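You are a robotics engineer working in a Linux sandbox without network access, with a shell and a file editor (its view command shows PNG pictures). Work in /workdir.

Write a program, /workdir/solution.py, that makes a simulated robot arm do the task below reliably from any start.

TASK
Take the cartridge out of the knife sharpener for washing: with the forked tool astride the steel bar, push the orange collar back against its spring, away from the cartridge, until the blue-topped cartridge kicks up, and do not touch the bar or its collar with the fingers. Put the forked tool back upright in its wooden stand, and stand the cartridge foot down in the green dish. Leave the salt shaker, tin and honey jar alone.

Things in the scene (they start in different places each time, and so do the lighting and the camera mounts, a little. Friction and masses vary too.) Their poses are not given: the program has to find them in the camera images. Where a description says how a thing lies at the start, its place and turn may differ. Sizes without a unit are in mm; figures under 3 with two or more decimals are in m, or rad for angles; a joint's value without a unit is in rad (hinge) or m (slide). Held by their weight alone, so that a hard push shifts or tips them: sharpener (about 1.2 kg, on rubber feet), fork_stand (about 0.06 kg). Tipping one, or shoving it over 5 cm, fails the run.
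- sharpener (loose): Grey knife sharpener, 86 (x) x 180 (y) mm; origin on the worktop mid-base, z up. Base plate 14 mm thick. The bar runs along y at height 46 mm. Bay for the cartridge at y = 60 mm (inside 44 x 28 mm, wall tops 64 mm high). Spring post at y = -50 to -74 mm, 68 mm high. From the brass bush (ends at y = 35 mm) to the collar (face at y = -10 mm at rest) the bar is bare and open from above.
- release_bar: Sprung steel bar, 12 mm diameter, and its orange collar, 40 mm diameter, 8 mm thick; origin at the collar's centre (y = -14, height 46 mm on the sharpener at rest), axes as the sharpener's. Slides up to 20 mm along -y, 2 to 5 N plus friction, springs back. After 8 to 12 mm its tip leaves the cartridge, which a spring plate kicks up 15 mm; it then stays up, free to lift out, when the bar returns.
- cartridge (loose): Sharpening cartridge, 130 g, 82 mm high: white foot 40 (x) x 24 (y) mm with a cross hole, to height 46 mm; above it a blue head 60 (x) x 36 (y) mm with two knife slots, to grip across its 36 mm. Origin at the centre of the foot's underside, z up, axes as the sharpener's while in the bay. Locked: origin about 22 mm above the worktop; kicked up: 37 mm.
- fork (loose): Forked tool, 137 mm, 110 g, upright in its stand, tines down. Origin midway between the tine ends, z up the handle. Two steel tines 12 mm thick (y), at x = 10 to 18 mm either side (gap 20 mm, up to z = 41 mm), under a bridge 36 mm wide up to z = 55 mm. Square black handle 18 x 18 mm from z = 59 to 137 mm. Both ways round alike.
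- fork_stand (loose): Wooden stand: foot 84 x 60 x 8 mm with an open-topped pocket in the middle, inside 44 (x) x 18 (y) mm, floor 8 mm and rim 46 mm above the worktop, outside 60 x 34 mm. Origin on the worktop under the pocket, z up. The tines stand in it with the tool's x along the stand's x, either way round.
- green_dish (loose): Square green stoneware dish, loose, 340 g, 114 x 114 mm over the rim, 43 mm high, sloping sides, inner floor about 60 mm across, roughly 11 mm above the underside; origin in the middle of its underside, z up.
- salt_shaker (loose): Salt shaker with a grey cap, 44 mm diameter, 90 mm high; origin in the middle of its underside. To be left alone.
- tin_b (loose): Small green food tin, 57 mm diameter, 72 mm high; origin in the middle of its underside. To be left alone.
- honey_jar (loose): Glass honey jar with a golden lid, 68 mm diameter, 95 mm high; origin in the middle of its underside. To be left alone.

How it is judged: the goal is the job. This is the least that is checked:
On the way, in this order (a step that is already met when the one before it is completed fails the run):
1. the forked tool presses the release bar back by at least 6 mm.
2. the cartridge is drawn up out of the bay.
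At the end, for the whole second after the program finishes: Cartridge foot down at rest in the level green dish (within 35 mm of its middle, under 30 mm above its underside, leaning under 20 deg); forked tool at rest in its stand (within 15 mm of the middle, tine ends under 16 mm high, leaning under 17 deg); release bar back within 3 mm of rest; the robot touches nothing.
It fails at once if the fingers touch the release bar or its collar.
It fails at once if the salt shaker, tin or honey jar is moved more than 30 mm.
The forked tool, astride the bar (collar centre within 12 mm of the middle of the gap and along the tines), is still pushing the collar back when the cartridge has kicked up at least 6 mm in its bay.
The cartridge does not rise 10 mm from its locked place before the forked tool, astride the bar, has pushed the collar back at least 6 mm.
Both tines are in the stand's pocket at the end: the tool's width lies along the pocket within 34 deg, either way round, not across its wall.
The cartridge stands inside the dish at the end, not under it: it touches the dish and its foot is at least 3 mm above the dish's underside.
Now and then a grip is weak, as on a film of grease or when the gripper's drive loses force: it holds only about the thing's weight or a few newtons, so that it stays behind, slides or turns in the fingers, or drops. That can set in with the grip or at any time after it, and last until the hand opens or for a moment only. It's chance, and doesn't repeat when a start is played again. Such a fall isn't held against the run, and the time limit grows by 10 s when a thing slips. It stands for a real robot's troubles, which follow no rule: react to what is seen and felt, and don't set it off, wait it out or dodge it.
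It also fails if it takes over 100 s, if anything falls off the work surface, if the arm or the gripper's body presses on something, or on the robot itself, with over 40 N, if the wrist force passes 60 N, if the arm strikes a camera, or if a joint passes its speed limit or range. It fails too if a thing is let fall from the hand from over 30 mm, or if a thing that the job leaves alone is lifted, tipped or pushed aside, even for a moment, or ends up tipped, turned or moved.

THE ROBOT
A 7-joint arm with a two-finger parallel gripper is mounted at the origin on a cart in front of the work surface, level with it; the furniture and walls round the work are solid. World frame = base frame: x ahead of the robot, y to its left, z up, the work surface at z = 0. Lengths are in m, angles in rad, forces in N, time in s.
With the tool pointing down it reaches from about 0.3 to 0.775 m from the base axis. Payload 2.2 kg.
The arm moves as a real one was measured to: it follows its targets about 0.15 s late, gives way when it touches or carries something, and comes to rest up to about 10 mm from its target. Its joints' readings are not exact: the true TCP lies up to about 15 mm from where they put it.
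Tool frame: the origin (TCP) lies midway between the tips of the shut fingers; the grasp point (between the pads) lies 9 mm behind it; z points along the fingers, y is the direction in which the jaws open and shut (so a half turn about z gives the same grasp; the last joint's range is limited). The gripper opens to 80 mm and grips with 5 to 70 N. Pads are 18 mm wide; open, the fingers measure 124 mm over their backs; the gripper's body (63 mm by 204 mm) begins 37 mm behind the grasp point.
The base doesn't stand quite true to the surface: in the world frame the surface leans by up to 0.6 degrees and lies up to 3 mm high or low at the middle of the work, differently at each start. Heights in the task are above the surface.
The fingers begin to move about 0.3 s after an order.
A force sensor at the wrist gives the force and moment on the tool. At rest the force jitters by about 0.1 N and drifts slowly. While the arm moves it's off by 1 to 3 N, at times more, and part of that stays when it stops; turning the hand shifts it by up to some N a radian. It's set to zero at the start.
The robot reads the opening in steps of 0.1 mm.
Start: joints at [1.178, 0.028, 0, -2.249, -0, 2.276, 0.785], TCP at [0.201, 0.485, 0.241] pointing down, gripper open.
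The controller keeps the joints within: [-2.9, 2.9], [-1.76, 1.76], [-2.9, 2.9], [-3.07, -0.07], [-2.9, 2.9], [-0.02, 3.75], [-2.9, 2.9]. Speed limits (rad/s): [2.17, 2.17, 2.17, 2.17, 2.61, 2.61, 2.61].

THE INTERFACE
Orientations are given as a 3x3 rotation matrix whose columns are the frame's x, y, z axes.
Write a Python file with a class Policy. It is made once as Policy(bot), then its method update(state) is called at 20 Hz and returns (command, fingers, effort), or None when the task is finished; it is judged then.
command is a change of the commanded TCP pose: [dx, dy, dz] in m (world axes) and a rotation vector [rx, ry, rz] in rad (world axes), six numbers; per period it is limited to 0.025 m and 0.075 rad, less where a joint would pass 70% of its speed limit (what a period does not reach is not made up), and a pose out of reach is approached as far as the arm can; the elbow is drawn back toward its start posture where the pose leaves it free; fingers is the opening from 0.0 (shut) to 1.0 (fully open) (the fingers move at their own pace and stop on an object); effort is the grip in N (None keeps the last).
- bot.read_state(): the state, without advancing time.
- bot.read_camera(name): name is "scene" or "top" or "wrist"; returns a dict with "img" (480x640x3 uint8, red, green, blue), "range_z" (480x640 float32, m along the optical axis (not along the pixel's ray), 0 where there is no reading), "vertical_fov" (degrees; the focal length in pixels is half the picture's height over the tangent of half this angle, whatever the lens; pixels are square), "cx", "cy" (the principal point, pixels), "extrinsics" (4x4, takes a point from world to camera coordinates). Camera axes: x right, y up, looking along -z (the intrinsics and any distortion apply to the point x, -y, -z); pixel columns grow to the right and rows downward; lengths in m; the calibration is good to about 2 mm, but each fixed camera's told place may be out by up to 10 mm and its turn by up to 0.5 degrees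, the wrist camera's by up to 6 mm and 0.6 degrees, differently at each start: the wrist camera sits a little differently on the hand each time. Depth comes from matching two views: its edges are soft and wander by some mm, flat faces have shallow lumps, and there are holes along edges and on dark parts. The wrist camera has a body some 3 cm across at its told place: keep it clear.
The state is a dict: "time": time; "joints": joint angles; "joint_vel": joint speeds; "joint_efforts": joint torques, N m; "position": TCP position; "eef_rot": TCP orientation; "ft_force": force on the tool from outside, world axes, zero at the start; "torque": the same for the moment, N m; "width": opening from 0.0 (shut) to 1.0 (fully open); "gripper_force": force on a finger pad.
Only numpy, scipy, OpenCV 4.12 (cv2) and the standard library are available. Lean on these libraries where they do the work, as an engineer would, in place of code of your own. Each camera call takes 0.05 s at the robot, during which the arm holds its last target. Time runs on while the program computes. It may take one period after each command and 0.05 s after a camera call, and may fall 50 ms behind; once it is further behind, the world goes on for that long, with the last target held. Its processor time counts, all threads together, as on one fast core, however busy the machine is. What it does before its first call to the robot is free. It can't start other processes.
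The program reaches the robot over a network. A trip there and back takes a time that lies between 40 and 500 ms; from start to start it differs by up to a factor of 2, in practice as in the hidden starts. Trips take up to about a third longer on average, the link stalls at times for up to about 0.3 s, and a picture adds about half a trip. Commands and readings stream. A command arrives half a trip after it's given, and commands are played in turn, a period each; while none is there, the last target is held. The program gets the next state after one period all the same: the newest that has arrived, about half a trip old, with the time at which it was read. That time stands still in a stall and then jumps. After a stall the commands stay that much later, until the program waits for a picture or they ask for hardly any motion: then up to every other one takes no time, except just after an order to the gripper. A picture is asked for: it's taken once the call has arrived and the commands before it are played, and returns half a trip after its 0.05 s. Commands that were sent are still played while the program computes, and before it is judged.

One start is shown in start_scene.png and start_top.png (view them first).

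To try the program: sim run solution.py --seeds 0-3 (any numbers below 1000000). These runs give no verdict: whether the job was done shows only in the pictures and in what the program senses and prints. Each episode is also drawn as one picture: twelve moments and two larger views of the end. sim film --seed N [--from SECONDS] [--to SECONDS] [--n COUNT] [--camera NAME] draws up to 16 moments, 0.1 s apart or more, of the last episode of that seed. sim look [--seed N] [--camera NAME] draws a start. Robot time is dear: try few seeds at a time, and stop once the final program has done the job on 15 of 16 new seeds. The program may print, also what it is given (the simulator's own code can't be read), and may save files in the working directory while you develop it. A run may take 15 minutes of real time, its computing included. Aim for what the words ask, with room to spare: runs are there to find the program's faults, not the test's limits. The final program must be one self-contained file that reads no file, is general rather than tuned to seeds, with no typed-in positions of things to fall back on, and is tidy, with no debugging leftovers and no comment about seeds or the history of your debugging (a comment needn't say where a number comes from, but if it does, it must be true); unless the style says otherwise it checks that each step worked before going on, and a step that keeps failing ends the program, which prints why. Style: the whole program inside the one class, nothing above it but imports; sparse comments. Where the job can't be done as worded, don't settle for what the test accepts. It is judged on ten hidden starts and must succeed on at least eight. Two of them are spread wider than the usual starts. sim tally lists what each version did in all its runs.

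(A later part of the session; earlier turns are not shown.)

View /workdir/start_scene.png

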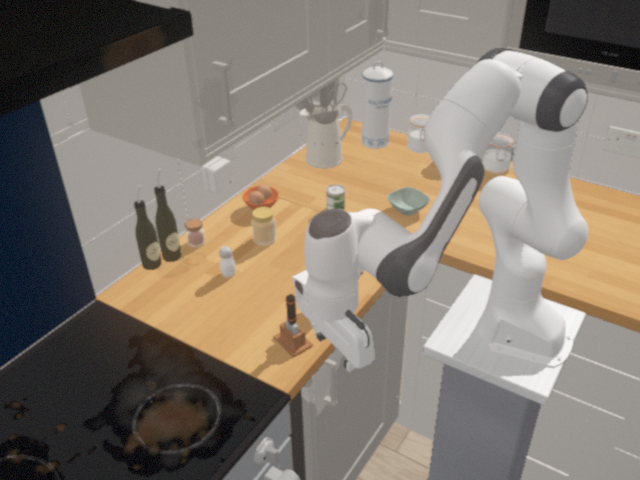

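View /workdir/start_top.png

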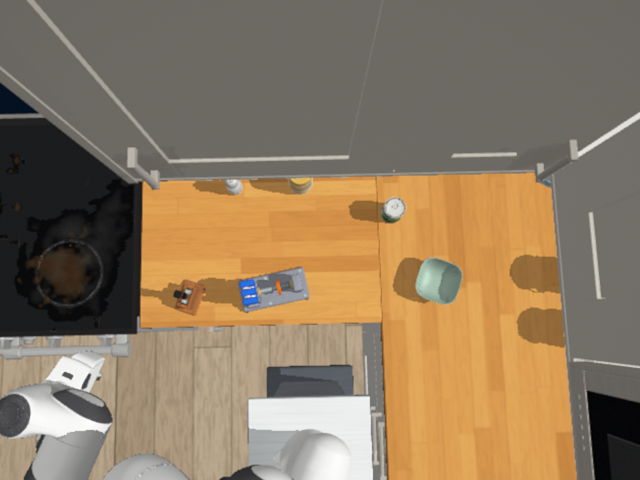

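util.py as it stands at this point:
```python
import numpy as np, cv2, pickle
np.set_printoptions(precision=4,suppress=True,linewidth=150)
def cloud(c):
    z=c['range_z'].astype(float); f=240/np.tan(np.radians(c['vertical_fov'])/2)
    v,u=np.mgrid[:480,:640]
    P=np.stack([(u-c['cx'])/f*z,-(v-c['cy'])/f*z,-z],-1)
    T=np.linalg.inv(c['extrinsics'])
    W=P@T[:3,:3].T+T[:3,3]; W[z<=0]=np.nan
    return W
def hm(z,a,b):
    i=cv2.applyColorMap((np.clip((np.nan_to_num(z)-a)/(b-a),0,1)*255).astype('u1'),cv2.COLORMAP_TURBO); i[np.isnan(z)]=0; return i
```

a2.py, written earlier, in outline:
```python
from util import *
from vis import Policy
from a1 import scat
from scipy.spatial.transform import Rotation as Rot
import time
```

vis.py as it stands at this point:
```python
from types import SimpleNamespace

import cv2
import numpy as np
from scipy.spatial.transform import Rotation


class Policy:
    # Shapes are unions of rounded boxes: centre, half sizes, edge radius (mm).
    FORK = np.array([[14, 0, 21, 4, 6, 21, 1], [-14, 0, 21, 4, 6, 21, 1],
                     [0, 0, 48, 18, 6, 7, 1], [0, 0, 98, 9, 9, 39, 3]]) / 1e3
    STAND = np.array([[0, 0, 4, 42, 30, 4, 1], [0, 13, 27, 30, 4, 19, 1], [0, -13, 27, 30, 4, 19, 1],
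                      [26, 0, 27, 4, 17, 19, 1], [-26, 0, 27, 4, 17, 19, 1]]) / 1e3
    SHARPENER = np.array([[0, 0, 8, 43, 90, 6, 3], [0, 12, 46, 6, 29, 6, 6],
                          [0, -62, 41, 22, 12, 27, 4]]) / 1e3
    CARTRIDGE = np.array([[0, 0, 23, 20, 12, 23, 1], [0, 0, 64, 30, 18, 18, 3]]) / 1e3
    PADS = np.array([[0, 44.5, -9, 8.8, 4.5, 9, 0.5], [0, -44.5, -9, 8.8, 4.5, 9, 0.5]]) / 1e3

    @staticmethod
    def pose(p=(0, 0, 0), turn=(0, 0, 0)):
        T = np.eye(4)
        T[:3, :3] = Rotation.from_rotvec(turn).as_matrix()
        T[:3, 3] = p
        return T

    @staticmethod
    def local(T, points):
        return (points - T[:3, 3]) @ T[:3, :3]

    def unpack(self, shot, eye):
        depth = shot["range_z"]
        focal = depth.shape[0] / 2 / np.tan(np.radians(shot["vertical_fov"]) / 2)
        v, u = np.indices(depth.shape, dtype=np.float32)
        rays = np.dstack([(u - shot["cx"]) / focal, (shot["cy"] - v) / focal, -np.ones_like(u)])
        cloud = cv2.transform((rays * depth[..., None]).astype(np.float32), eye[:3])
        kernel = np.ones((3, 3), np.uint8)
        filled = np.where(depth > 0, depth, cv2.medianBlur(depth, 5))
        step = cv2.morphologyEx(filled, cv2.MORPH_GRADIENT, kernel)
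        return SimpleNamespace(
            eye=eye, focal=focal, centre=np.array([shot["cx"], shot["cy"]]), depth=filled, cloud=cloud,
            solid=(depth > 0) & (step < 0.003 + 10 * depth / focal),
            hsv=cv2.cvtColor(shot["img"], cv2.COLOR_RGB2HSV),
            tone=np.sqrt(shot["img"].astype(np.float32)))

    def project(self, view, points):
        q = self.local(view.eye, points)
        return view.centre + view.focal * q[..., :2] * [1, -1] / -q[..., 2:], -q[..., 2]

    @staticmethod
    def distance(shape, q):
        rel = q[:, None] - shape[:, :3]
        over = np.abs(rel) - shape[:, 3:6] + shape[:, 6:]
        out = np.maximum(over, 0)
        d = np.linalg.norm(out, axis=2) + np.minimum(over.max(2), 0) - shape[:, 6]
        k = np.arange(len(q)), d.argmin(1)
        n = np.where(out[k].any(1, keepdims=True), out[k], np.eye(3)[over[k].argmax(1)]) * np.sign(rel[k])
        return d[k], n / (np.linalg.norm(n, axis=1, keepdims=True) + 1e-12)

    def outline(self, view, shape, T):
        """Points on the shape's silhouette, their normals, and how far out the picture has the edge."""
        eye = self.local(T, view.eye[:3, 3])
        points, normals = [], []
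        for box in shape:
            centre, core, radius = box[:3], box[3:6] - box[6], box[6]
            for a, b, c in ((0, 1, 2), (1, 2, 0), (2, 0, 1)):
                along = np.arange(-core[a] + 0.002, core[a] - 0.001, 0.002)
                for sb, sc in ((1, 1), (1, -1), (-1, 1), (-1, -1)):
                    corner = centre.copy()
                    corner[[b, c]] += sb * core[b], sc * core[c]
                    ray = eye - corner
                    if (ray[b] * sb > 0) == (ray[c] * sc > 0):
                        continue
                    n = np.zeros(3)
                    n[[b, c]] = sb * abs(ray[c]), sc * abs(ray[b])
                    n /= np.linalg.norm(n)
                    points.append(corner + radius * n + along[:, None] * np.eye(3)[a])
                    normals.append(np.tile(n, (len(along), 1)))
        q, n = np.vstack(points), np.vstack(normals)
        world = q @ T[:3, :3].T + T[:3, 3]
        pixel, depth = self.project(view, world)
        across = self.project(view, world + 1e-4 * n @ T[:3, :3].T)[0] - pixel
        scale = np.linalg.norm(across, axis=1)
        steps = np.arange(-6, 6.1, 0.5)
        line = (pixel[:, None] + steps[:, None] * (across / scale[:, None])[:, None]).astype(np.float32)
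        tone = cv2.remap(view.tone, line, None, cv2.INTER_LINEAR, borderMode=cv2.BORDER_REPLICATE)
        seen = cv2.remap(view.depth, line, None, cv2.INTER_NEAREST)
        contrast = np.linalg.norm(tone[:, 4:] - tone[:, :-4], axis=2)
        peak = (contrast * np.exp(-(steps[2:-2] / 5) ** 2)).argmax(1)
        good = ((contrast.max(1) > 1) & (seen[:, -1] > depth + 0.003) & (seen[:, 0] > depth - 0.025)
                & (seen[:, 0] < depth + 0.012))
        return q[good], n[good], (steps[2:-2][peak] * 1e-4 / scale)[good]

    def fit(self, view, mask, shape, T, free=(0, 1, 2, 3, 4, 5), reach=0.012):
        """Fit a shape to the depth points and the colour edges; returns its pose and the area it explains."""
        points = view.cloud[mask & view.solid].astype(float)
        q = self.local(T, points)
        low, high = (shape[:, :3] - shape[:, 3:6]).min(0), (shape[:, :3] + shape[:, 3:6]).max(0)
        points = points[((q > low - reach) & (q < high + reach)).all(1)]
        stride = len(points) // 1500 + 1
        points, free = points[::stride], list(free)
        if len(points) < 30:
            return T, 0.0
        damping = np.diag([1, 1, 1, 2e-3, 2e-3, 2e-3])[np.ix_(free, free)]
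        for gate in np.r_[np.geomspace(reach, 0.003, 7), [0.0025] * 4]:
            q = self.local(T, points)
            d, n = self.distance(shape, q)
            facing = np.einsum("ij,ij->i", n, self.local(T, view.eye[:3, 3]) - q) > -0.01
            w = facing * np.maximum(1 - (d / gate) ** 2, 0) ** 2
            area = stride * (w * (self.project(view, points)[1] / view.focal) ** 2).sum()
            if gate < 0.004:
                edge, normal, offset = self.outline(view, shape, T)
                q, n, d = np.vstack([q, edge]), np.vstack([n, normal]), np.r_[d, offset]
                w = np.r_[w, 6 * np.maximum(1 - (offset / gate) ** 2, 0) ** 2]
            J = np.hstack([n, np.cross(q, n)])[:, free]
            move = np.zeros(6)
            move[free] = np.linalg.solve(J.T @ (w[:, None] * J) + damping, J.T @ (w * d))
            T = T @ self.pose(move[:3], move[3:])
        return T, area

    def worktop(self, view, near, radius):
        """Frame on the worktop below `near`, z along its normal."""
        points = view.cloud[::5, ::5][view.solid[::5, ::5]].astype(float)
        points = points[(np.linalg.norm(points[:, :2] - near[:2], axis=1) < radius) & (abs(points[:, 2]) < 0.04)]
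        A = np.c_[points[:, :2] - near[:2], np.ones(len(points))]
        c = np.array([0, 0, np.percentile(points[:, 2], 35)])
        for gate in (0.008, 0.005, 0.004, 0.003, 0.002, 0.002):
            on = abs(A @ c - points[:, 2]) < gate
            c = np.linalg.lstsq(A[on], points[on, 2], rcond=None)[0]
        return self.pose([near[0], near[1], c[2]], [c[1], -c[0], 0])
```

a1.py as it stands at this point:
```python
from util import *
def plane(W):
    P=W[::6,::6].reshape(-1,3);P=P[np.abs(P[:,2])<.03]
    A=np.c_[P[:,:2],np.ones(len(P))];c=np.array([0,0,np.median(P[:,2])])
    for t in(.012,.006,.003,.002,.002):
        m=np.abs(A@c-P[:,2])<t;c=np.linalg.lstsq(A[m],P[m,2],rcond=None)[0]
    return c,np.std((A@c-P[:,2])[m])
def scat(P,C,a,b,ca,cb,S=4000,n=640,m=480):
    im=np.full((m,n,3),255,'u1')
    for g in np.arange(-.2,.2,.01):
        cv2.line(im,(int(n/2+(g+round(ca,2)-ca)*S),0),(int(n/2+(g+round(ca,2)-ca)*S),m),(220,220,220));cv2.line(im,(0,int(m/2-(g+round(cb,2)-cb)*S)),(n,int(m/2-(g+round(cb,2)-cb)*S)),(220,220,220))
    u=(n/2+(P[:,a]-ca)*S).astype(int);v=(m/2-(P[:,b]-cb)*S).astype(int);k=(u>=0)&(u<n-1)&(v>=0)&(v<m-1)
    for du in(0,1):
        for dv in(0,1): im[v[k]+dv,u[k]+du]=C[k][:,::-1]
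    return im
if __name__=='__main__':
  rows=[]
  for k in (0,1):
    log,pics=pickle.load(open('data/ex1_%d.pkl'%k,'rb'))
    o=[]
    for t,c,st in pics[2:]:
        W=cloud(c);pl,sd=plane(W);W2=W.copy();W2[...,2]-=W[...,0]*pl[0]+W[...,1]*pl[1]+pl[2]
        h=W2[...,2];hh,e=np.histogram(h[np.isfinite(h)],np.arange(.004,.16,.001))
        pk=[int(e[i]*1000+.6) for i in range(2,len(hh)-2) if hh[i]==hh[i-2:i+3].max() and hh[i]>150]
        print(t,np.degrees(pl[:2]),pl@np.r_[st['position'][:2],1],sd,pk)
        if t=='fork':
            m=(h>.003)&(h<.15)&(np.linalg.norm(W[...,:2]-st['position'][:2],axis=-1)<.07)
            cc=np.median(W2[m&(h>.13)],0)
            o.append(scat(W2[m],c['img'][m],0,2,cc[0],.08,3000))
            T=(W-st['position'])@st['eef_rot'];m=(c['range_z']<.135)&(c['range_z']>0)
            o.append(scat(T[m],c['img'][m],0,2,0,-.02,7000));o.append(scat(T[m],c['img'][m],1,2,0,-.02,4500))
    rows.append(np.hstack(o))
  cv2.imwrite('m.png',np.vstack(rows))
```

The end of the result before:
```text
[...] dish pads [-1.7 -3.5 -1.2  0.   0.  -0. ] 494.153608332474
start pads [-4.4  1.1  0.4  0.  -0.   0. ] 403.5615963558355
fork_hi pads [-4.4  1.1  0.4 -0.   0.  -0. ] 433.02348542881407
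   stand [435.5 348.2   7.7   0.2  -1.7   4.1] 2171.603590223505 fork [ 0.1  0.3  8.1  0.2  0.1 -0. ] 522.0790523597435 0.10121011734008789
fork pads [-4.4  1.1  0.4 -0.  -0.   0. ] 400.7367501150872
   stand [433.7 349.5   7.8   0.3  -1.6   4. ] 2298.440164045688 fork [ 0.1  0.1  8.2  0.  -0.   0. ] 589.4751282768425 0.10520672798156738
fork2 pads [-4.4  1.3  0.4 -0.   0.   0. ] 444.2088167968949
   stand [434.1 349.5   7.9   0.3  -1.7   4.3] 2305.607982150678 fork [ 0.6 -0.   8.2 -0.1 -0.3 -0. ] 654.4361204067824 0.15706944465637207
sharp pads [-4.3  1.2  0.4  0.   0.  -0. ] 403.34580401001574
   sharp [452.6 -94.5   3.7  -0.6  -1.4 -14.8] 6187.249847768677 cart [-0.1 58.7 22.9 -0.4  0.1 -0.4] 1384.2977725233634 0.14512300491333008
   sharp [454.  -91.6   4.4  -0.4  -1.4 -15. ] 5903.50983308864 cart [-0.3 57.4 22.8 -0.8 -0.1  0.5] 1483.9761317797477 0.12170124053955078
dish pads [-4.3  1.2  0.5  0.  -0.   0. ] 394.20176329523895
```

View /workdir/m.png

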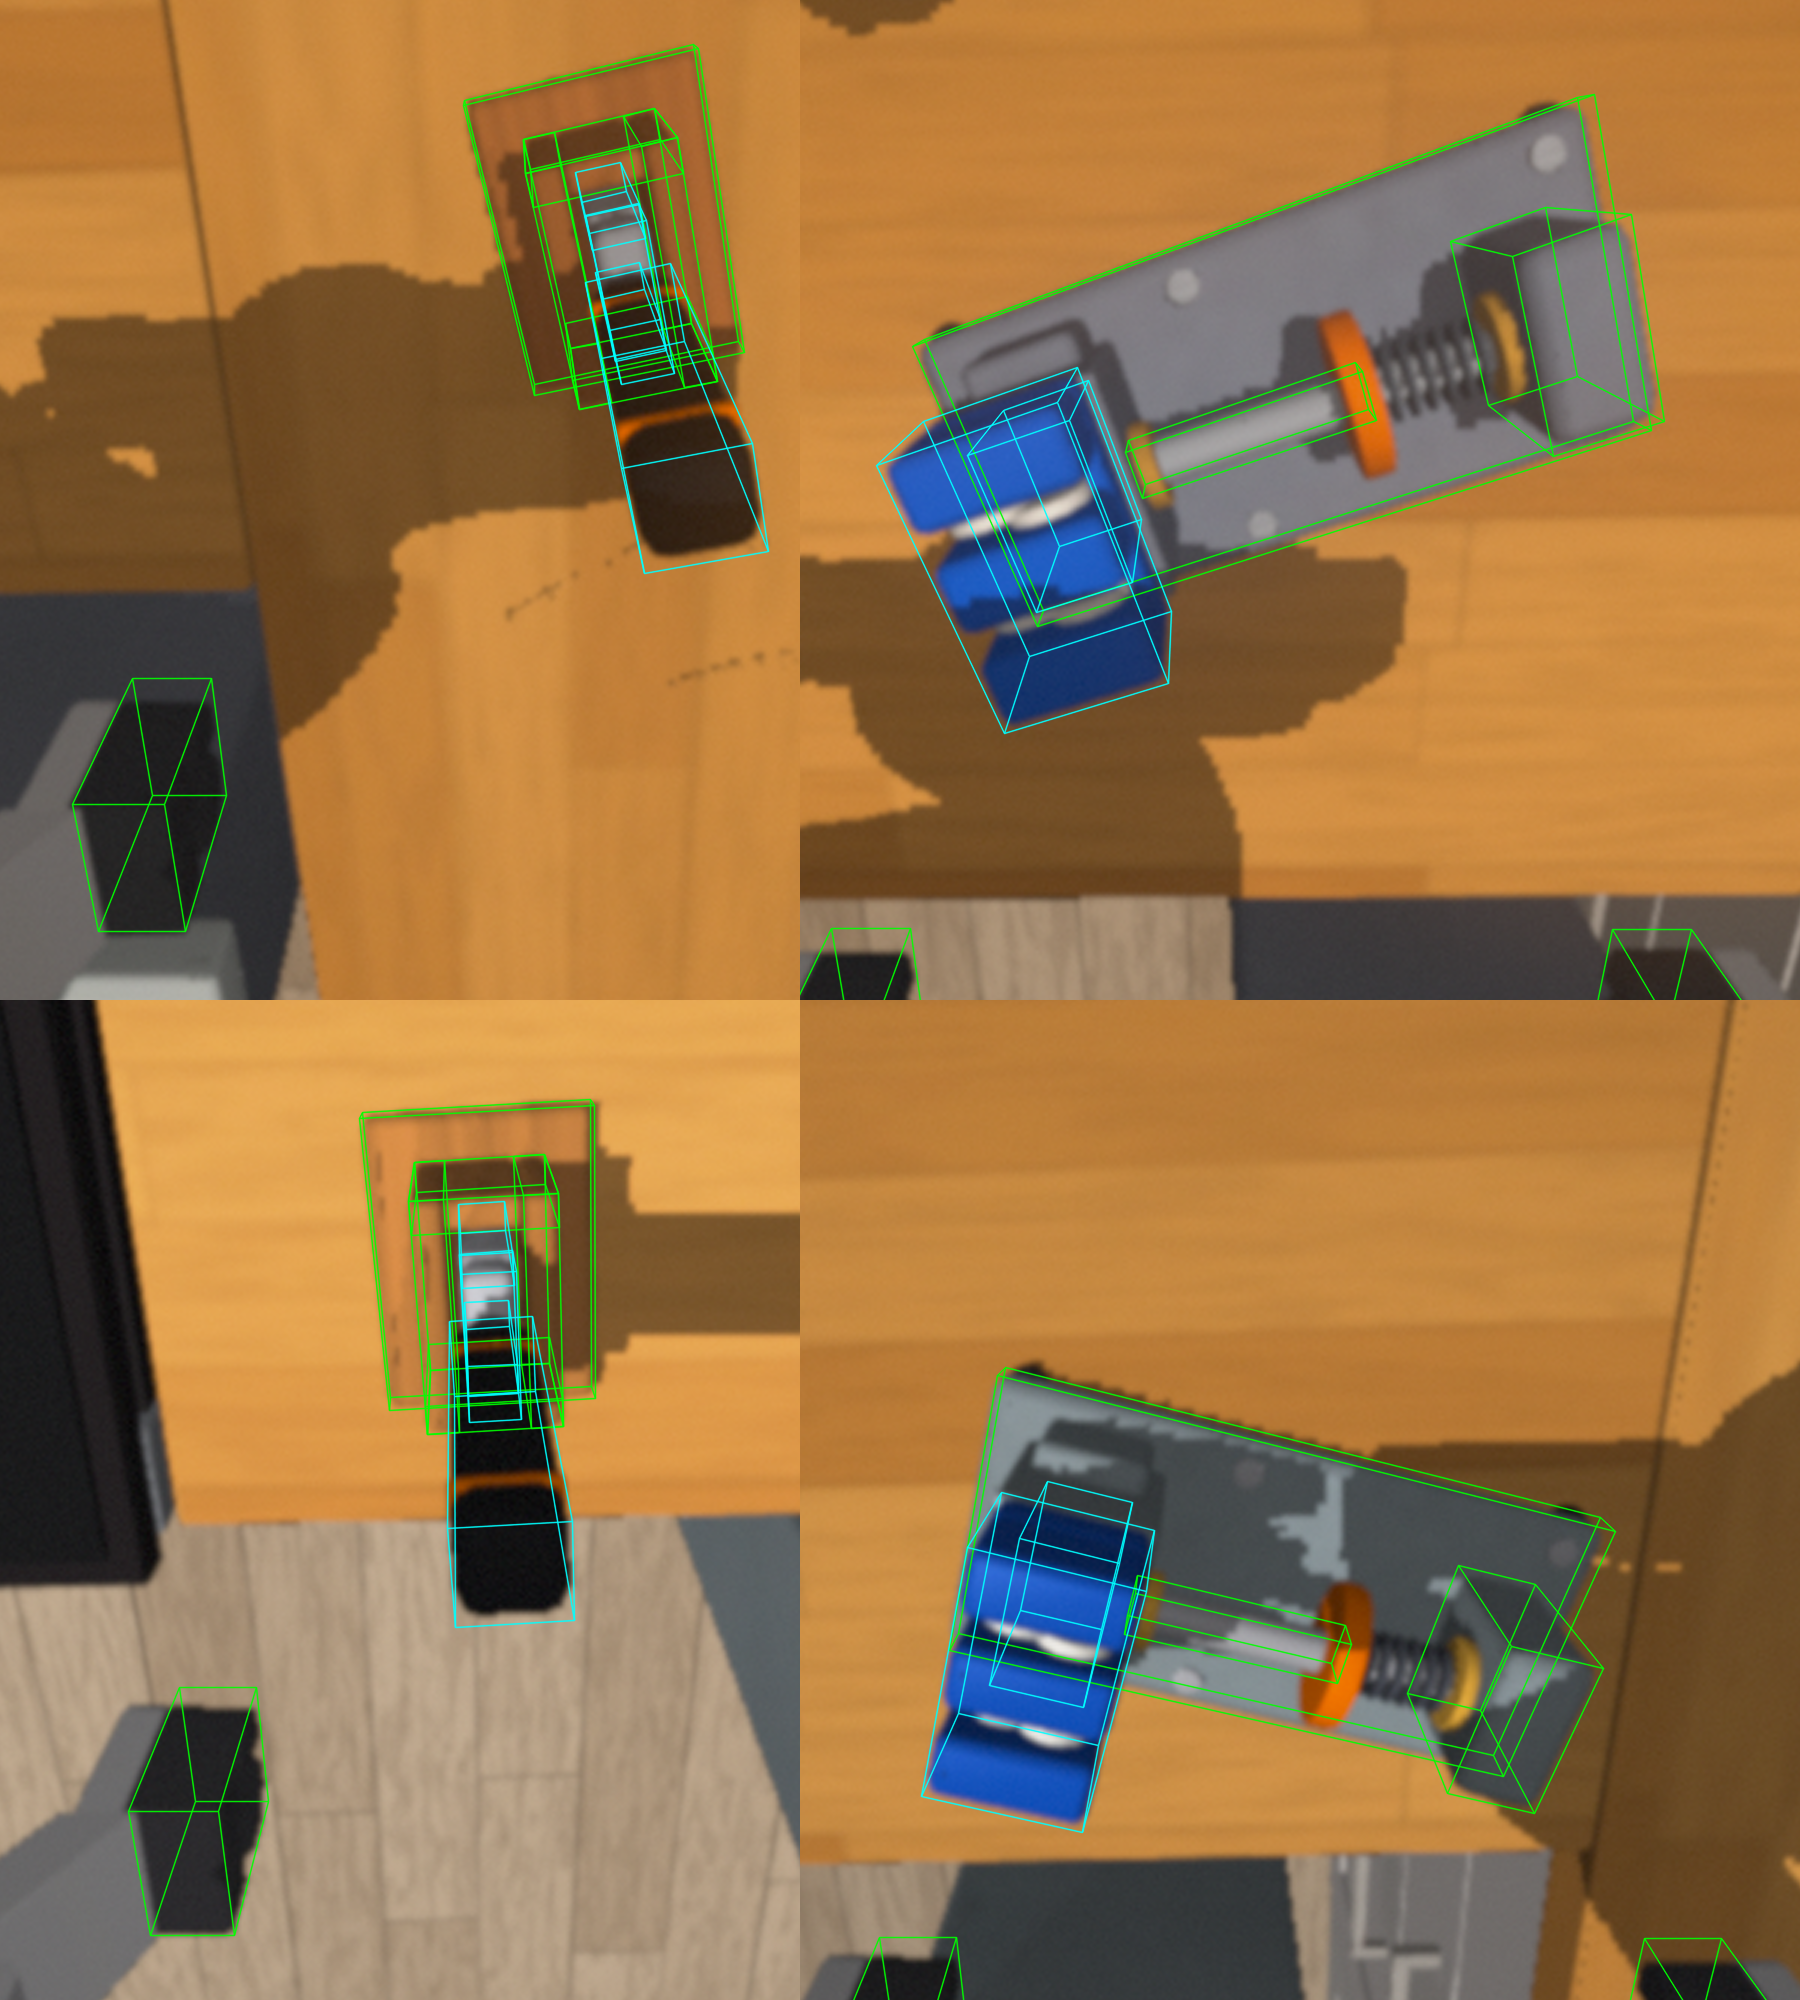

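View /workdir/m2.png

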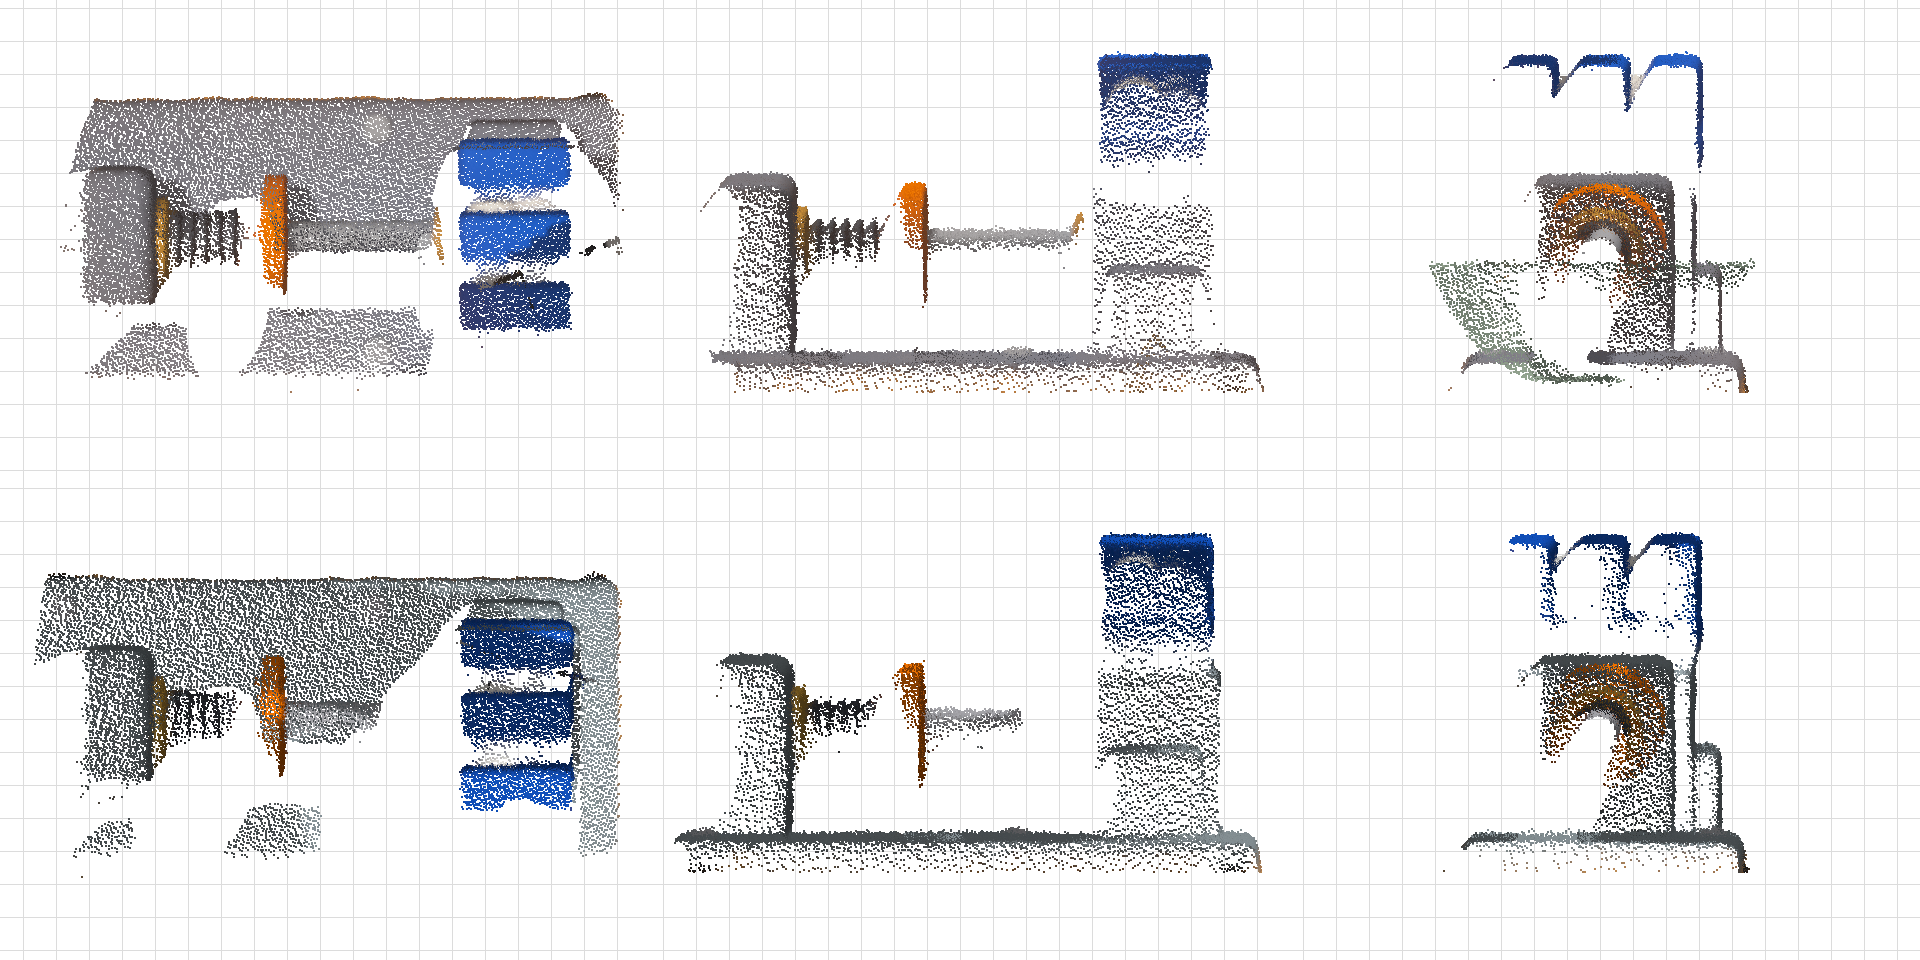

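```bash
cd /workdir; python3 - <<'E'
v=open('vis.py').read()
body=v[v.index('    @staticmethod\n    def pose'):]
head='''from types import SimpleNamespace

import cv2
import numpy as np
from scipy.spatial.transform import Rotation


class Policy:
    """Frees the sharpener's cartridge with the fork, stows the fork and stands the cartridge in the dish."""

    class Setback(Exception):
        pass

    DT = 0.05
    GRIP = 60.0
    CARRY = 0.135
    DOWN = np.diag([1.0, -1.0, -1.0, 1.0])

    # Shapes are unions of rounded boxes: centre, half sizes, edge radius.
    FORK = np.array([[14, 0, 21, 4, 6, 21, 1], [-14, 0, 21, 4, 6, 21, 1],
                     [0, 0, 48, 18, 6, 7, 1], [0, 0, 98, 9, 9, 39, 3]]) / 1e3
    STAND = np.array([[0, 0, 4, 42, 30, 4, 1], [0, 13, 27, 30, 4, 19, 1], [0, -13, 27, 30, 4, 19, 1],
                      [26, 0, 27, 4, 17, 19, 1], [-26, 0, 27, 4, 17, 19, 1]]) / 1e3
    SHARPENER = np.array([[0, 0, 8, 43, 90, 6, 3], [0, 12, 46, 6, 29, 6, 6], [0, -62, 41, 21, 12, 27, 4],
                          [0, 60, 39, 28, 20, 25, 2], [0, 60, 27, 36, 15, 14, 2]]) / 1e3
    CARTRIDGE = np.array([[0, 0, 23, 20, 12, 23, 1], [0, 0, 64, 30, 18, 18, 3]]) / 1e3
    PADS = np.array([[0, 44.5, -9, 8.8, 4.5, 9, 0.5], [0, -44.5, -9, 8.8, 4.5, 9, 0.5]]) / 1e3

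    def __init__(self, bot):
        self.bot = bot
        self.state = None
        self.opening = 1.0
        self.bias = np.zeros(6)
        self.held = None
        self.in_hand = np.eye(4)
        self.released = False
        self.steps = self.job()

    def update(self, state):
        self.state = state
        try:
            return next(self.steps), self.opening, self.GRIP
        except StopIteration:
            return None
        except self.Setback as why:
            print(f"Giving up: {why}")
            return None

    # The job

    def job(self):
        self.ref = self.cmd = self.hand()
        self.calibrate()
        self.survey()
        yield from self.persist(self.use_fork)
        yield from self.persist(self.move_cartridge)
        print(f"Done at {self.state['time']:.1f} s")

    def persist(self, step, tries=4):
        for _ in range(tries):
            try:
                return (yield from step())
            except self.Setback as why:
                print(f"{self.state['time']:.1f} s: {why}")
                reason = why
                yield from self.rise(self.CARRY)
        raise self.Setback(f"{step.__name__} failed {tries} times, last because {reason}")

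    def use_fork(self):
        if self.held is not None:
            yield from self.stow_fork()
        if not self.released:
            yield from self.take_fork()
            yield from self.press_collar()
            yield from self.stow_fork()

    def take_fork(self):
        self.opening = 1.0
        yield from self.travel(self.over(self.stand, 0.19))
        fork = self.see_stowed_fork(self.look())
        yield from self.travel(self.over(fork, 0.152), tolerance=0.003)
        fork = self.see_stowed_fork(self.look())
        self.opening = 0.6
        yield from self.grasp(self.FORK, fork, self.over(fork, 0.101), 0.018)
        yield from self.slide(self.shifted(self.ref, self.stand[:3, 2] * 0.055), 0.06)
        self.check_hold(self.look())

    def press_collar(self):
        yield from self.rise(0.118)
        yield from self.travel(self.holding(self.sharpener, [0, 0.012, 0.118]))
        for height in (0.066, 0.062):
            view = self.look()
            self.see_sharpener(view)
            self.check_hold(view)
            yield from self.slide(self.holding(self.sharpener, [0, 0.012, height]), 0.07, tolerance=0.0012)
        if not (yield from self.slide(self.holding(self.sharpener, [0, 0.012, 0.025]), 0.035, guard=7)):
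            raise self.Setback("the fork met something on its way over the bar")
        try:
            for travel in (0.0145, 0.017, 0.019):
                goal = self.holding(self.sharpener, [0, -0.004 - travel, 0.025])
                free = yield from self.slide(goal, 0.025, guard=13, tolerance=0.002)
                view = self.look()
                self.released = self.cartridge_is_up(view)
                if self.released or not free:
                    break
                self.check_hold(view)
        finally:
            if self.held is not None:
                yield from self.slide(self.holding(self.sharpener, [0, 0.008, 0.025]), 0.05)
        if not self.released:
            raise self.Setback("the cartridge did not kick up")

    def stow_fork(self):
        if np.linalg.norm((self.hand() @ self.in_hand - self.stand)[:2, 3]) > 0.04:
            yield from self.rise(self.CARRY)
            yield from self.travel(self.holding(self.stand, [0, 0, self.CARRY]))
        for height in (0.06, 0.055):
            view = self.look()
            self.see_held(view)
            self.see_stand(view)
            yield from self.slide(self.holding(self.stand, [0, 0, height]), 0.08, tolerance=0.0012)
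        yield from self.slide(self.holding(self.stand, [0, 0, 0.008]), 0.035, guard=6, tolerance=0.003)
        if self.local(self.stand, (self.hand() @ self.in_hand)[:3, 3])[2] > 0.016:
            raise self.Setback("the fork did not go down into its pocket")
        yield from self.let_go(0.6)
        yield from self.slide(self.over(self.stand, 0.175), 0.12)
        self.see_stowed_fork(self.look())

    def move_cartridge(self):
        if self.held is None:
            self.opening = 1.0
            yield from self.travel(self.over(self.sharpener @ self.pose([0, 0.06, 0]), 0.165))
            cartridge = self.see_cartridge_in_bay(self.look())
            yield from self.travel(self.over(cartridge, 0.095), tolerance=0.003)
            cartridge = self.see_cartridge_in_bay(self.look())
            yield from self.grasp(self.CARTRIDGE, cartridge, self.over(cartridge, 0.053), 0.036)
            if not (yield from self.slide(self.shifted(self.ref, self.sharpener[:3, 2] * 0.045), 0.04, guard=12)):
                raise self.Setback("the cartridge sticks in its bay")
            self.see_held(self.look())
        yield from self.rise(0.11)
        yield from self.travel(self.holding(self.dish, [-0.04, 0, 0.11]))
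        view = self.look()
        self.see_held(view)
        self.see_dish(view)
        yield from self.travel(self.holding(self.dish, [0, 0, 0.05]), tolerance=0.003)
        self.see_held(self.look())
        yield from self.slide(self.holding(self.dish, [0, 0, 0.009]), 0.035, guard=5, tolerance=0.002)
        yield from self.let_go(0.9)
        yield from self.slide(self.shifted(self.ref, [0, 0, 0.08]), 0.12)
        view = self.look()
        cartridge, area = self.fit(view, self.height(view, self.dish) > 0.045, self.CARTRIDGE,
                                   self.dish @ self.pose([0, 0, 0.011]))
        seat = np.linalg.inv(self.dish) @ cartridge
        if area < 6e-4 or np.linalg.norm(seat[:2, 3]) > 0.025 or seat[2, 3] > 0.022 or seat[2, 2] < 0.97:
            raise self.Setback("the cartridge is not standing in the dish")

    def grasp(self, shape, thing, goal, width):
        if not (yield from self.slide(goal, 0.06, guard=8, tolerance=0.0012)):
            raise self.Setback("the fingers met something on the way down")
        self.opening = 0.0
        yield from self.fingers_at_rest()
        if abs(self.state["width"] * 0.08 - width) > 0.004:
            yield from self.let_go(1.0)
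            raise self.Setback("the fingers did not close on the thing")
        self.held, self.held_width = shape, width
        self.in_hand = np.linalg.inv(self.hand()) @ thing
        self.in_hand[1, 3] = 0

    def let_go(self, opening):
        self.held, self.opening = None, opening
        yield from self.fingers_at_rest()

    def check_hold(self, view):
        self.see_held(view)
        if self.in_hand[2, 3] > 0.113 or self.in_hand[2, 2] > -0.985:
            raise self.Setback("the fork has slipped in the fingers")

    # Poses

'''
i=body.index('    def unpack')
poses=body[:i]+'''    @staticmethod
    def shifted(T, by):
        T = T.copy()
        T[:3, 3] += by
        return T

    @staticmethod
    def turn_between(A, B):
        return Rotation.from_matrix(B[:3, :3] @ A[:3, :3].T).as_rotvec()

    def outward(self, T):
        """Of a frame and its half turn about z, the one whose x points away from the robot."""
        return T if T[0, 0] >= 0 else T @ self.pose(turn=[0, 0, np.pi])

    def over(self, frame, height):
        return frame @ self.pose([0, 0, height]) @ self.DOWN

    def holding(self, frame, place):
        """Hand pose that puts the held thing upright at `place` in `frame`."""
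        return frame @ self.pose(place) @ np.linalg.inv(self.in_hand)

    def hand(self):
        T = self.pose(self.state["position"])
        T[:3, :3] = self.state["eef_rot"]
        return T

    # Motion

    def tip(self, hand):
        return (hand if self.held is None else hand @ self.in_hand)[:3, 3]

    def error(self):
        hand = self.hand()
        return self.tip(self.ref) - self.tip(hand), self.turn_between(hand, self.ref)

    def trim(self, along=np.zeros(3)):
        """Integrate away the offset that joint friction leaves, except along the direction of travel."""
        shift, turn = self.error()
        shift -= along * (shift @ along)
        turn *= 0.6
        shift -= np.cross(turn, self.tip(self.ref) - self.ref[:3, 3])
        limit = np.repeat([0.025, 0.08], 3)
        self.bias = np.clip(self.bias + self.gain * self.DT * np.r_[shift, turn], -limit, limit)

    def tick(self):
        goal = self.shifted(self.ref, self.bias[:3])
        goal[:3, :3] = Rotation.from_rotvec(self.bias[3:]).as_matrix() @ goal[:3, :3]
        shift, turn = (goal - self.cmd)[:3, 3], self.turn_between(self.cmd, goal)
        self.cmd = goal
        yield np.r_[shift, turn]
        if self.held is not None and self.state["width"] * 0.08 < self.held_width - 0.008:
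            self.held = None
            raise self.Setback("the thing has slipped out of the fingers")

    def between(self, start, goal, share):
        """Pose part of the way, with the tip on a straight line."""
        T = self.pose(turn=share * self.turn_between(start, goal)) @ start
        return self.shifted(T, (1 - share) * self.tip(start) + share * self.tip(goal) - self.tip(T))

    def ramp(self, goal, speed):
        length = np.linalg.norm(self.tip(goal) - self.tip(self.ref))
        angle = np.linalg.norm(self.turn_between(self.ref, goal))
        duration = max(length / speed, angle / 0.7, min(2.4 * np.sqrt(length), 1.5), 0.1)
        t = np.linspace(0, 1, int(duration / self.DT) + 2)[1:]
        return t * t * (3 - 2 * t)

    def settle(self, tolerance, blocked=lambda: False):
        close = 0
        for n in range(50):
            if blocked():
                return False
            shift, turn = self.error()
            close = close + 1 if np.linalg.norm(shift) < tolerance and np.linalg.norm(turn) < 0.03 else 0
            if close >= 3:
                break
            if n * self.DT > self.lag:
                self.trim()
            yield from self.tick()
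        return True

    def travel(self, goal, tolerance=0.008):
        """Free move, bowed out round the robot's base."""
        start = self.ref
        a, b = complex(*start[:2, 3]), complex(*goal[:2, 3])
        for share in self.ramp(goal, 0.3):
            bow = 0.5 * (a * (b / a) ** share - (a + (b - a) * share))
            self.ref = self.shifted(self.between(start, goal, share), [bow.real, bow.imag, 0])
            self.bias *= 1 - min(0.3 * abs(b - a), 0.1)
            yield from self.tick()
        yield from self.settle(tolerance)

    def slide(self, goal, speed, guard=20, tolerance=0.008):
        """Straight move; stops and returns False when it meets more than `guard` newtons."""
        start, rest = self.ref, self.state["ft_force"].copy()
        along = self.tip(goal) - self.tip(start)
        along /= np.linalg.norm(along) + 1e-9

        def blocked():
            return (rest - self.state["ft_force"]) @ along > guard

        for share in self.ramp(goal, speed):
            if blocked():
                break
            self.ref = self.between(start, goal, share)
            if np.linalg.norm(self.turn_between(start, goal)) < 0.05:
                self.trim(along)
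            yield from self.tick()
        if (yield from self.settle(tolerance, blocked)):
            return True
        self.ref = self.shifted(self.ref, -along * (self.error()[0] @ along))
        yield from self.tick()
        return False

    def rise(self, height):
        """Straight up until the held thing, or else the fingers above the stowed fork, is `height` over the top."""
        short = height + (0.04 if self.held is None else 0) + self.stand[2, 3] - self.tip(self.ref)[2]
        if short > 0.003:
            yield from self.slide(self.shifted(self.ref, [0, 0, short]), 0.12, tolerance=0.02)

    def fingers_at_rest(self):
        widths = []
        for n in range(60):
            yield from self.tick()
            widths.append(self.state["width"])
            if n * self.DT > self.lag + 0.35 and np.ptp(widths[-4:]) < 0.003:
                break

    # Finding things

    def calibrate(self):
        """Measure the link's delay, and the wrist camera's true place on the hand from the finger pads."""
        shot = self.bot.read_camera("wrist")
        self.lag = np.clip(0.2 + (self.bot.read_state()["time"] - self.state["time"] - 0.05) / 1.5, 0.25, 0.7)
        self.gain = 0.65 / self.lag
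        self.told_mount = np.linalg.inv(shot["extrinsics"] @ self.hand())
        view = self.unpack(shot, self.told_mount)
        pads, area = self.fit(view, (view.depth < 0.14) & (view.hsv[..., 2] < 85), self.PADS, np.eye(4),
                              (0, 1, 2), 0.009)
        if area < 1e-4:
            raise self.Setback("the wrist camera does not see the finger pads")
        self.mount = np.linalg.inv(pads) @ self.told_mount

    def look(self):
        shot = self.bot.read_camera("wrist")
        hand = np.linalg.inv(self.told_mount @ shot["extrinsics"])
        view = self.unpack(shot, hand @ self.mount)
        view.hand = hand
        q = self.local(hand, view.cloud)
        view.solid &= (q[..., 2] > 0.003) | (abs(q[..., 0]) > 0.013) & (q[..., 2] > -0.035) \\
            | (abs(q[..., 1]) < self.state["width"] * 0.04 - 0.001) & (q[..., 2] > -0.036)
        return view

    def height(self, view, frame):
        return view.cloud @ frame[:3, 2].astype(np.float32) - frame[:3, 3] @ frame[:3, 2]

    @staticmethod
    def blue(view):
        return cv2.inRange(view.hsv, (98, 120, 30), (128, 255, 255)) > 0

    @staticmethod
    def green(view):
        return cv2.inRange(view.hsv, (33, 14, 40), (92, 130, 255)) > 0

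    @staticmethod
    def blobs(mask):
        """Connected parts of a mask, largest first."""
        _, labels, stats, _ = cv2.connectedComponentsWithStats(mask.astype(np.uint8))
        order = 1 + np.argsort(-stats[1:, cv2.CC_STAT_AREA])
        return [labels == k for k in order[:12] if stats[k, cv2.CC_STAT_AREA] >= 20]

    def footprint(self, points, top):
        """Frame on the worktop under the points, x along their longer side, and their two extents."""
        centre, size, angle = cv2.minAreaRect(self.local(top, points)[:, :2].astype(np.float32))
        angle = np.radians(angle + 90 * (size[0] < size[1]))
        return self.outward(top @ self.pose([*centre, 0], [0, 0, angle])), sorted(size)

    def survey(self):
        """Rough places of the sharpener, the stand and the dish, from above."""
        shot = self.bot.read_camera("top")
        view = self.unpack(shot, np.linalg.inv(shot["extrinsics"]))
        top = self.worktop(view, np.array([0.45, 0.0]), 0.4)
        h = self.height(view, top)
        reach = np.linalg.norm(view.cloud[..., :2], axis=2)
        clear = cv2.dilate(((abs(h) > 0.2) & (view.depth > 0)).astype(np.uint8), np.ones((9, 9))) == 0
        clear &= (view.depth > 0) & (reach > 0.28) & (reach < 0.8) & (view.cloud[..., 0] > 0.15)

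        heads = self.blobs(clear & self.blue(view) & (h > 0.05))
        dishes = self.blobs(clear & self.green(view) & (h > 0.003) & (h < 0.055))
        if not heads or not dishes:
            raise self.Setback("the top camera does not show the cartridge and the dish")
        self.dish = self.shifted(top, self.footprint(view.cloud[dishes[0]], top)[0][:3, 3] - top[:3, 3])
        head = self.local(top, np.median(view.cloud[heads[0]], axis=0))
        body = clear & (h > 0.008) & (np.linalg.norm(self.local(top, view.cloud)[..., :2] - head[:2], axis=2) < 0.17)
        places = [top @ self.pose([*head[:2], 0], [0, 0, a]) @ self.pose([0, -0.06, 0])
                  for a in np.radians(np.arange(0, 360, 4))]
        self.sharpener = self.best(view.cloud[body & ~dishes[0]], self.SHARPENER, places, 0.008)[0]

        tall = clear & (h > 0.03) & (np.linalg.norm(view.cloud[..., :2] - np.median(view.cloud[heads[0]], axis=0)[:2],
                                                    axis=2) > 0.06)
        dark = cv2.blur((view.hsv[..., 2] < 70).astype(np.float32), (5, 5))
        posts = [(np.percentile(h[b], 95) + 0.04 * dark[b].max(), b) for b in self.blobs(tall) if b.sum() < 900]
        if not posts:
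            raise self.Setback("the top camera does not show the fork")
        post = max(posts, key=lambda p: p[0])[1]
        self.stand = self.shifted(top, self.footprint(view.cloud[post], top)[0][:3, 3] - top[:3, 3])

    def best(self, points, shape, poses, gate):
        """The poses, ranked by how many of the points lie on the shape."""
        points = points[::len(points) // 400 + 1]
        misses = [np.minimum(abs(self.distance(shape, self.local(T, points))[0]), gate).sum() for T in poses]
        return [poses[k] for k in np.argsort(misses)]

    def levelled(self, view, frame):
        """The frame, set on the worktop as this view shows it."""
        top = self.worktop(view, frame[:3, 3], 0.15)
        x = frame[:3, 0] @ top[:3, :3]
        return top @ self.pose(turn=[0, 0, np.arctan2(x[1], x[0])])

    def see_stand(self, view):
        guess = self.levelled(view, self.stand)
        h = self.height(view, guess)
        stand, area = self.fit(view, (h > 0.004) & (h < 0.05), self.STAND, guess, (0, 1, 5))
        if area < 6e-4:
            raise self.Setback("the stand is not where it was")
        self.stand = stand

    def see_stowed_fork(self, view):
        top = self.levelled(view, self.stand)
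        q = self.local(top, view.cloud)
        near = view.solid & (np.linalg.norm(q[..., :2], axis=2) < 0.07)
        handle = near & (q[..., 2] > 0.125) & (q[..., 2] < 0.15)
        if handle.sum() < 50:
            raise self.Setback("the fork is not in its stand")
        x, y = np.median(q[handle], axis=0)[:2]
        places = [top @ self.pose([x - 0.003, y, 0], [0, 0, a]) for a in np.radians(np.arange(-90, 90, 6))]
        wood = near & (q[..., 2] > 0.004) & (q[..., 2] < 0.05)
        self.stand = self.outward(self.best(view.cloud[wood], self.STAND, places, 0.005)[0])
        self.see_stand(view)
        fork, area = self.fit(view, q[..., 2] > 0.05, self.FORK, self.stand @ self.pose([0, 0, 0.008]), range(5))
        seat = np.linalg.inv(self.stand) @ fork
        if area < 1.5e-4 or np.linalg.norm(seat[:2, 3]) > 0.012 or seat[2, 3] > 0.015 or seat[2, 2] < 0.97:
            raise self.Setback("the fork is not upright in its stand")
        return fork

    def see_sharpener(self, view):
        guess = self.levelled(view, self.sharpener)
        h = self.height(view, guess)
        body = (h > 0.006) & (h < 0.072) & ~self.green(view)
        head = view.solid & self.blue(view) & (h > 0.098)
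        if head.sum() > 300:
            off = self.local(guess, np.median(view.cloud[head], axis=0)) - [0, 0.06, 0]
            if 0.012 < np.linalg.norm(off[:2]) < 0.05:
                guess = guess @ self.pose([off[0], off[1], 0])
        sharpener, area = self.fit(view, body, self.SHARPENER, guess, (0, 1, 5), 0.02)
        if area < 2e-3:
            raise self.Setback("the sharpener is not where it was")
        self.sharpener = sharpener

    def cartridge_is_up(self, view):
        head = view.solid & self.blue(view)
        return head.sum() > 100 and np.percentile(self.height(view, self.sharpener)[head], 85) > 0.112

    def see_cartridge_in_bay(self, view):
        self.see_sharpener(view)
        cartridge, area = self.fit(view, self.blue(view), self.CARTRIDGE, self.sharpener @ self.pose([0, 0.06, 0.037]))
        if area < 6e-4:
            raise self.Setback("the cartridge is not in its bay")
        return cartridge

    def see_dish(self, view):
        top = self.levelled(view, self.dish)
        q = self.local(top, view.cloud)
        rims = self.blobs(self.green(view) & (view.depth > 0) & (q[..., 2] > 0.004) & (q[..., 2] < 0.05)
                          & (np.linalg.norm(q[..., :2], axis=2) < 0.11))
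        if rims:
            dish, size = self.footprint(view.cloud[rims[0]], top)
            if 0.1 < size[0] and size[1] < 0.135:
                self.dish = self.shifted(top, dish[:3, 3] - top[:3, 3])
                return
        raise self.Setback("the dish is not in view")

    def see_held(self, view):
        q = self.local(view.hand, view.cloud)
        mask = abs(q[..., 1]) < self.held_width / 2 + 0.006
        thing, area = self.fit(view, mask, self.held, view.hand @ self.in_hand, reach=0.008)
        self.in_hand = np.linalg.inv(view.hand) @ thing
        self.area = area

    # Fitting shapes to pictures

'''
open('solution.py','w').write(head+poses+body[i:])
E
cat > devtail.py <<'E'

import pickle, glob, os, time
_P=Policy
def _f(T): return np.round(np.r_[T[:3,3]*1e3,np.degrees(Rotation.from_matrix(T[:3,:3]).as_rotvec())],1).tolist()
class _Bot:
    def __init__(s,b,p): s.b=b;s.p=p
    def read_state(s): return s.b.read_state()
    def read_camera(s,n):
        c=s.b.read_camera(n); s.p.pics.append(dict(name=n,shot=c,t=s.p.state['time'],fits=[],state=s.p.state)); return c
class Policy(_P):
    def __init__(s,bot):
        s.pics=[];s.log=[];s.ev=[]
        super().__init__(_Bot(bot,s))
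    def say(s,*a): s.ev.append('%5.1f '%s.state['time']+' '.join(map(str,a)))
    def fit(s,view,mask,shape,T,*a,**k):
        R,area=super().fit(view,mask,shape,T,*a,**k)
        nm=[n for n in('FORK','STAND','SHARPENER','CARTRIDGE','PADS') if getattr(s,n) is shape][0]
        s.pics[-1]['fits'].append((nm,R));s.pics[-1]['eye']=view.eye
        s.say('  pic',len(s.pics)-1,nm,_f(R),'area %.0f'%(area*1e6),'moved',_f(np.linalg.inv(T)@R))
        return R,area
    def see_held(s,v,*a):
        r=super().see_held(v,*a); s.say('  in_hand',_f(s.DOWN@s.in_hand),'gf %.1f w %.1f'%(s.state['gripper_force'],s.state['width']*80)); return r
    def slide(s,*a,**k):
        t=s.state['time'];r=yield from super().slide(*a,**k);e=s.error()
        s.say('slide %.1fs'%(s.state['time']-t),r,'tip',np.round(s.tip(s.ref)*1e3),'err',np.round(e[0]*1e3,1),np.round(np.degrees(e[1]),1),'F',np.round(s.state['ft_force'],1));return r
    def travel(s,*a,**k):
        t=s.state['time'];r=yield from super().travel(*a,**k);e=s.error()
        s.say('travel %.1fs'%(s.state['time']-t),'tip',np.round(s.tip(s.ref)*1e3),'err',np.round(e[0]*1e3,1),np.round(np.degrees(e[1]),1));return r
    def inject(s,r): return r
    def update(s,st):
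        try: r=super().update(st)
        except Exception:
            import traceback;print(traceback.format_exc());r=None
        if r is None:
            k=len(glob.glob('data/run*.txt'))
            while True:
                try: f=open('data/run%d.txt'%k,'x');break
                except FileExistsError: k+=1
            f.write('\n'.join(s.ev)+'\n');f.close()
            pickle.dump((s.log,s.pics),open('data/run%d.pkl'%k,'wb'));print('saved run',k,'lag %.2f'%s.lag)
            return None
        s.log.append(dict(st=st,ref=s.ref,cmd=s.cmd,tip=s.tip(s.ref),err=s.error(),held=s.held is not None,bias=s.bias.copy()))
        return s.inject(r)
E
cat > dr.sh <<'E'
cat solution.py devtail.py $2 > dev.py; sim run dev.py --seeds $1
E
cat > show.py <<'E'
import sys
from util import *
from solution import Policy
from a2 import draw
p=Policy(None)
log,pics=pickle.load(open('data/run%s.pkl'%sys.argv[1],'rb'))
idx=[int(a) for a in sys.argv[2:]] or range(len(pics));o=[]
S=1 if len(idx)>6 else 1.5
for i in idx:
    q=pics[i];im=cv2.resize(np.ascontiguousarray(q['shot']['img'][...,::-1]),None,fx=S,fy=S)
    if q['fits']:
        v=p.unpack(q['shot'],q['eye'])
        for n,T in dict(q['fits']).items(): draw(p,im,v,getattr(p,n),T,S,(0,255,0) if n[0]=='S' else (255,255,0))
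    cv2.putText(im,'%d t=%.1f'%(i,q['t']),(5,25),0,.8,(255,255,255),2);o.append(im)
n=4 if len(o)>6 else 2
o+=[o[0]*0]*(-len(o)%n)
cv2.imwrite('m.png',np.vstack([np.hstack(o[i:i+n]) for i in range(0,len(o),n)]))
E
python3 - <<'E'
from util import *
from solution import Policy
from a2 import f
import time
for k in (0,1):
    log,pics=pickle.load(open('data/ex1_%d.pkl'%k,'rb'))
    class B:
        def read_camera(s,n): return pics[0][1] if n=='top' else pics[1][1]
        def read_state(s): return pics[1][2]
    p=Policy(B());p.state=log[0][0];t=time.time();p.calibrate();p.survey();print(time.time()-t,f(p.stand),f(p.sharpener),f(p.dish))
E
```

```text
0.22271251678466797 [ 651.5 -101.    -7.     0.3    0.5    0. ] [515.7 118.9  -4.6   0.4   0.4  24. ] [409.2 376.8  -2.2   0.3   0.5   0. ]
0.19196844100952148 [434.1 350.3   7.1   0.5  -0.2   0. ] [454.9 -84.5   3.3   0.5  -0.1 -16. ] [ 428.7 -367.5    0.7    0.5   -0.2    0. ]
```

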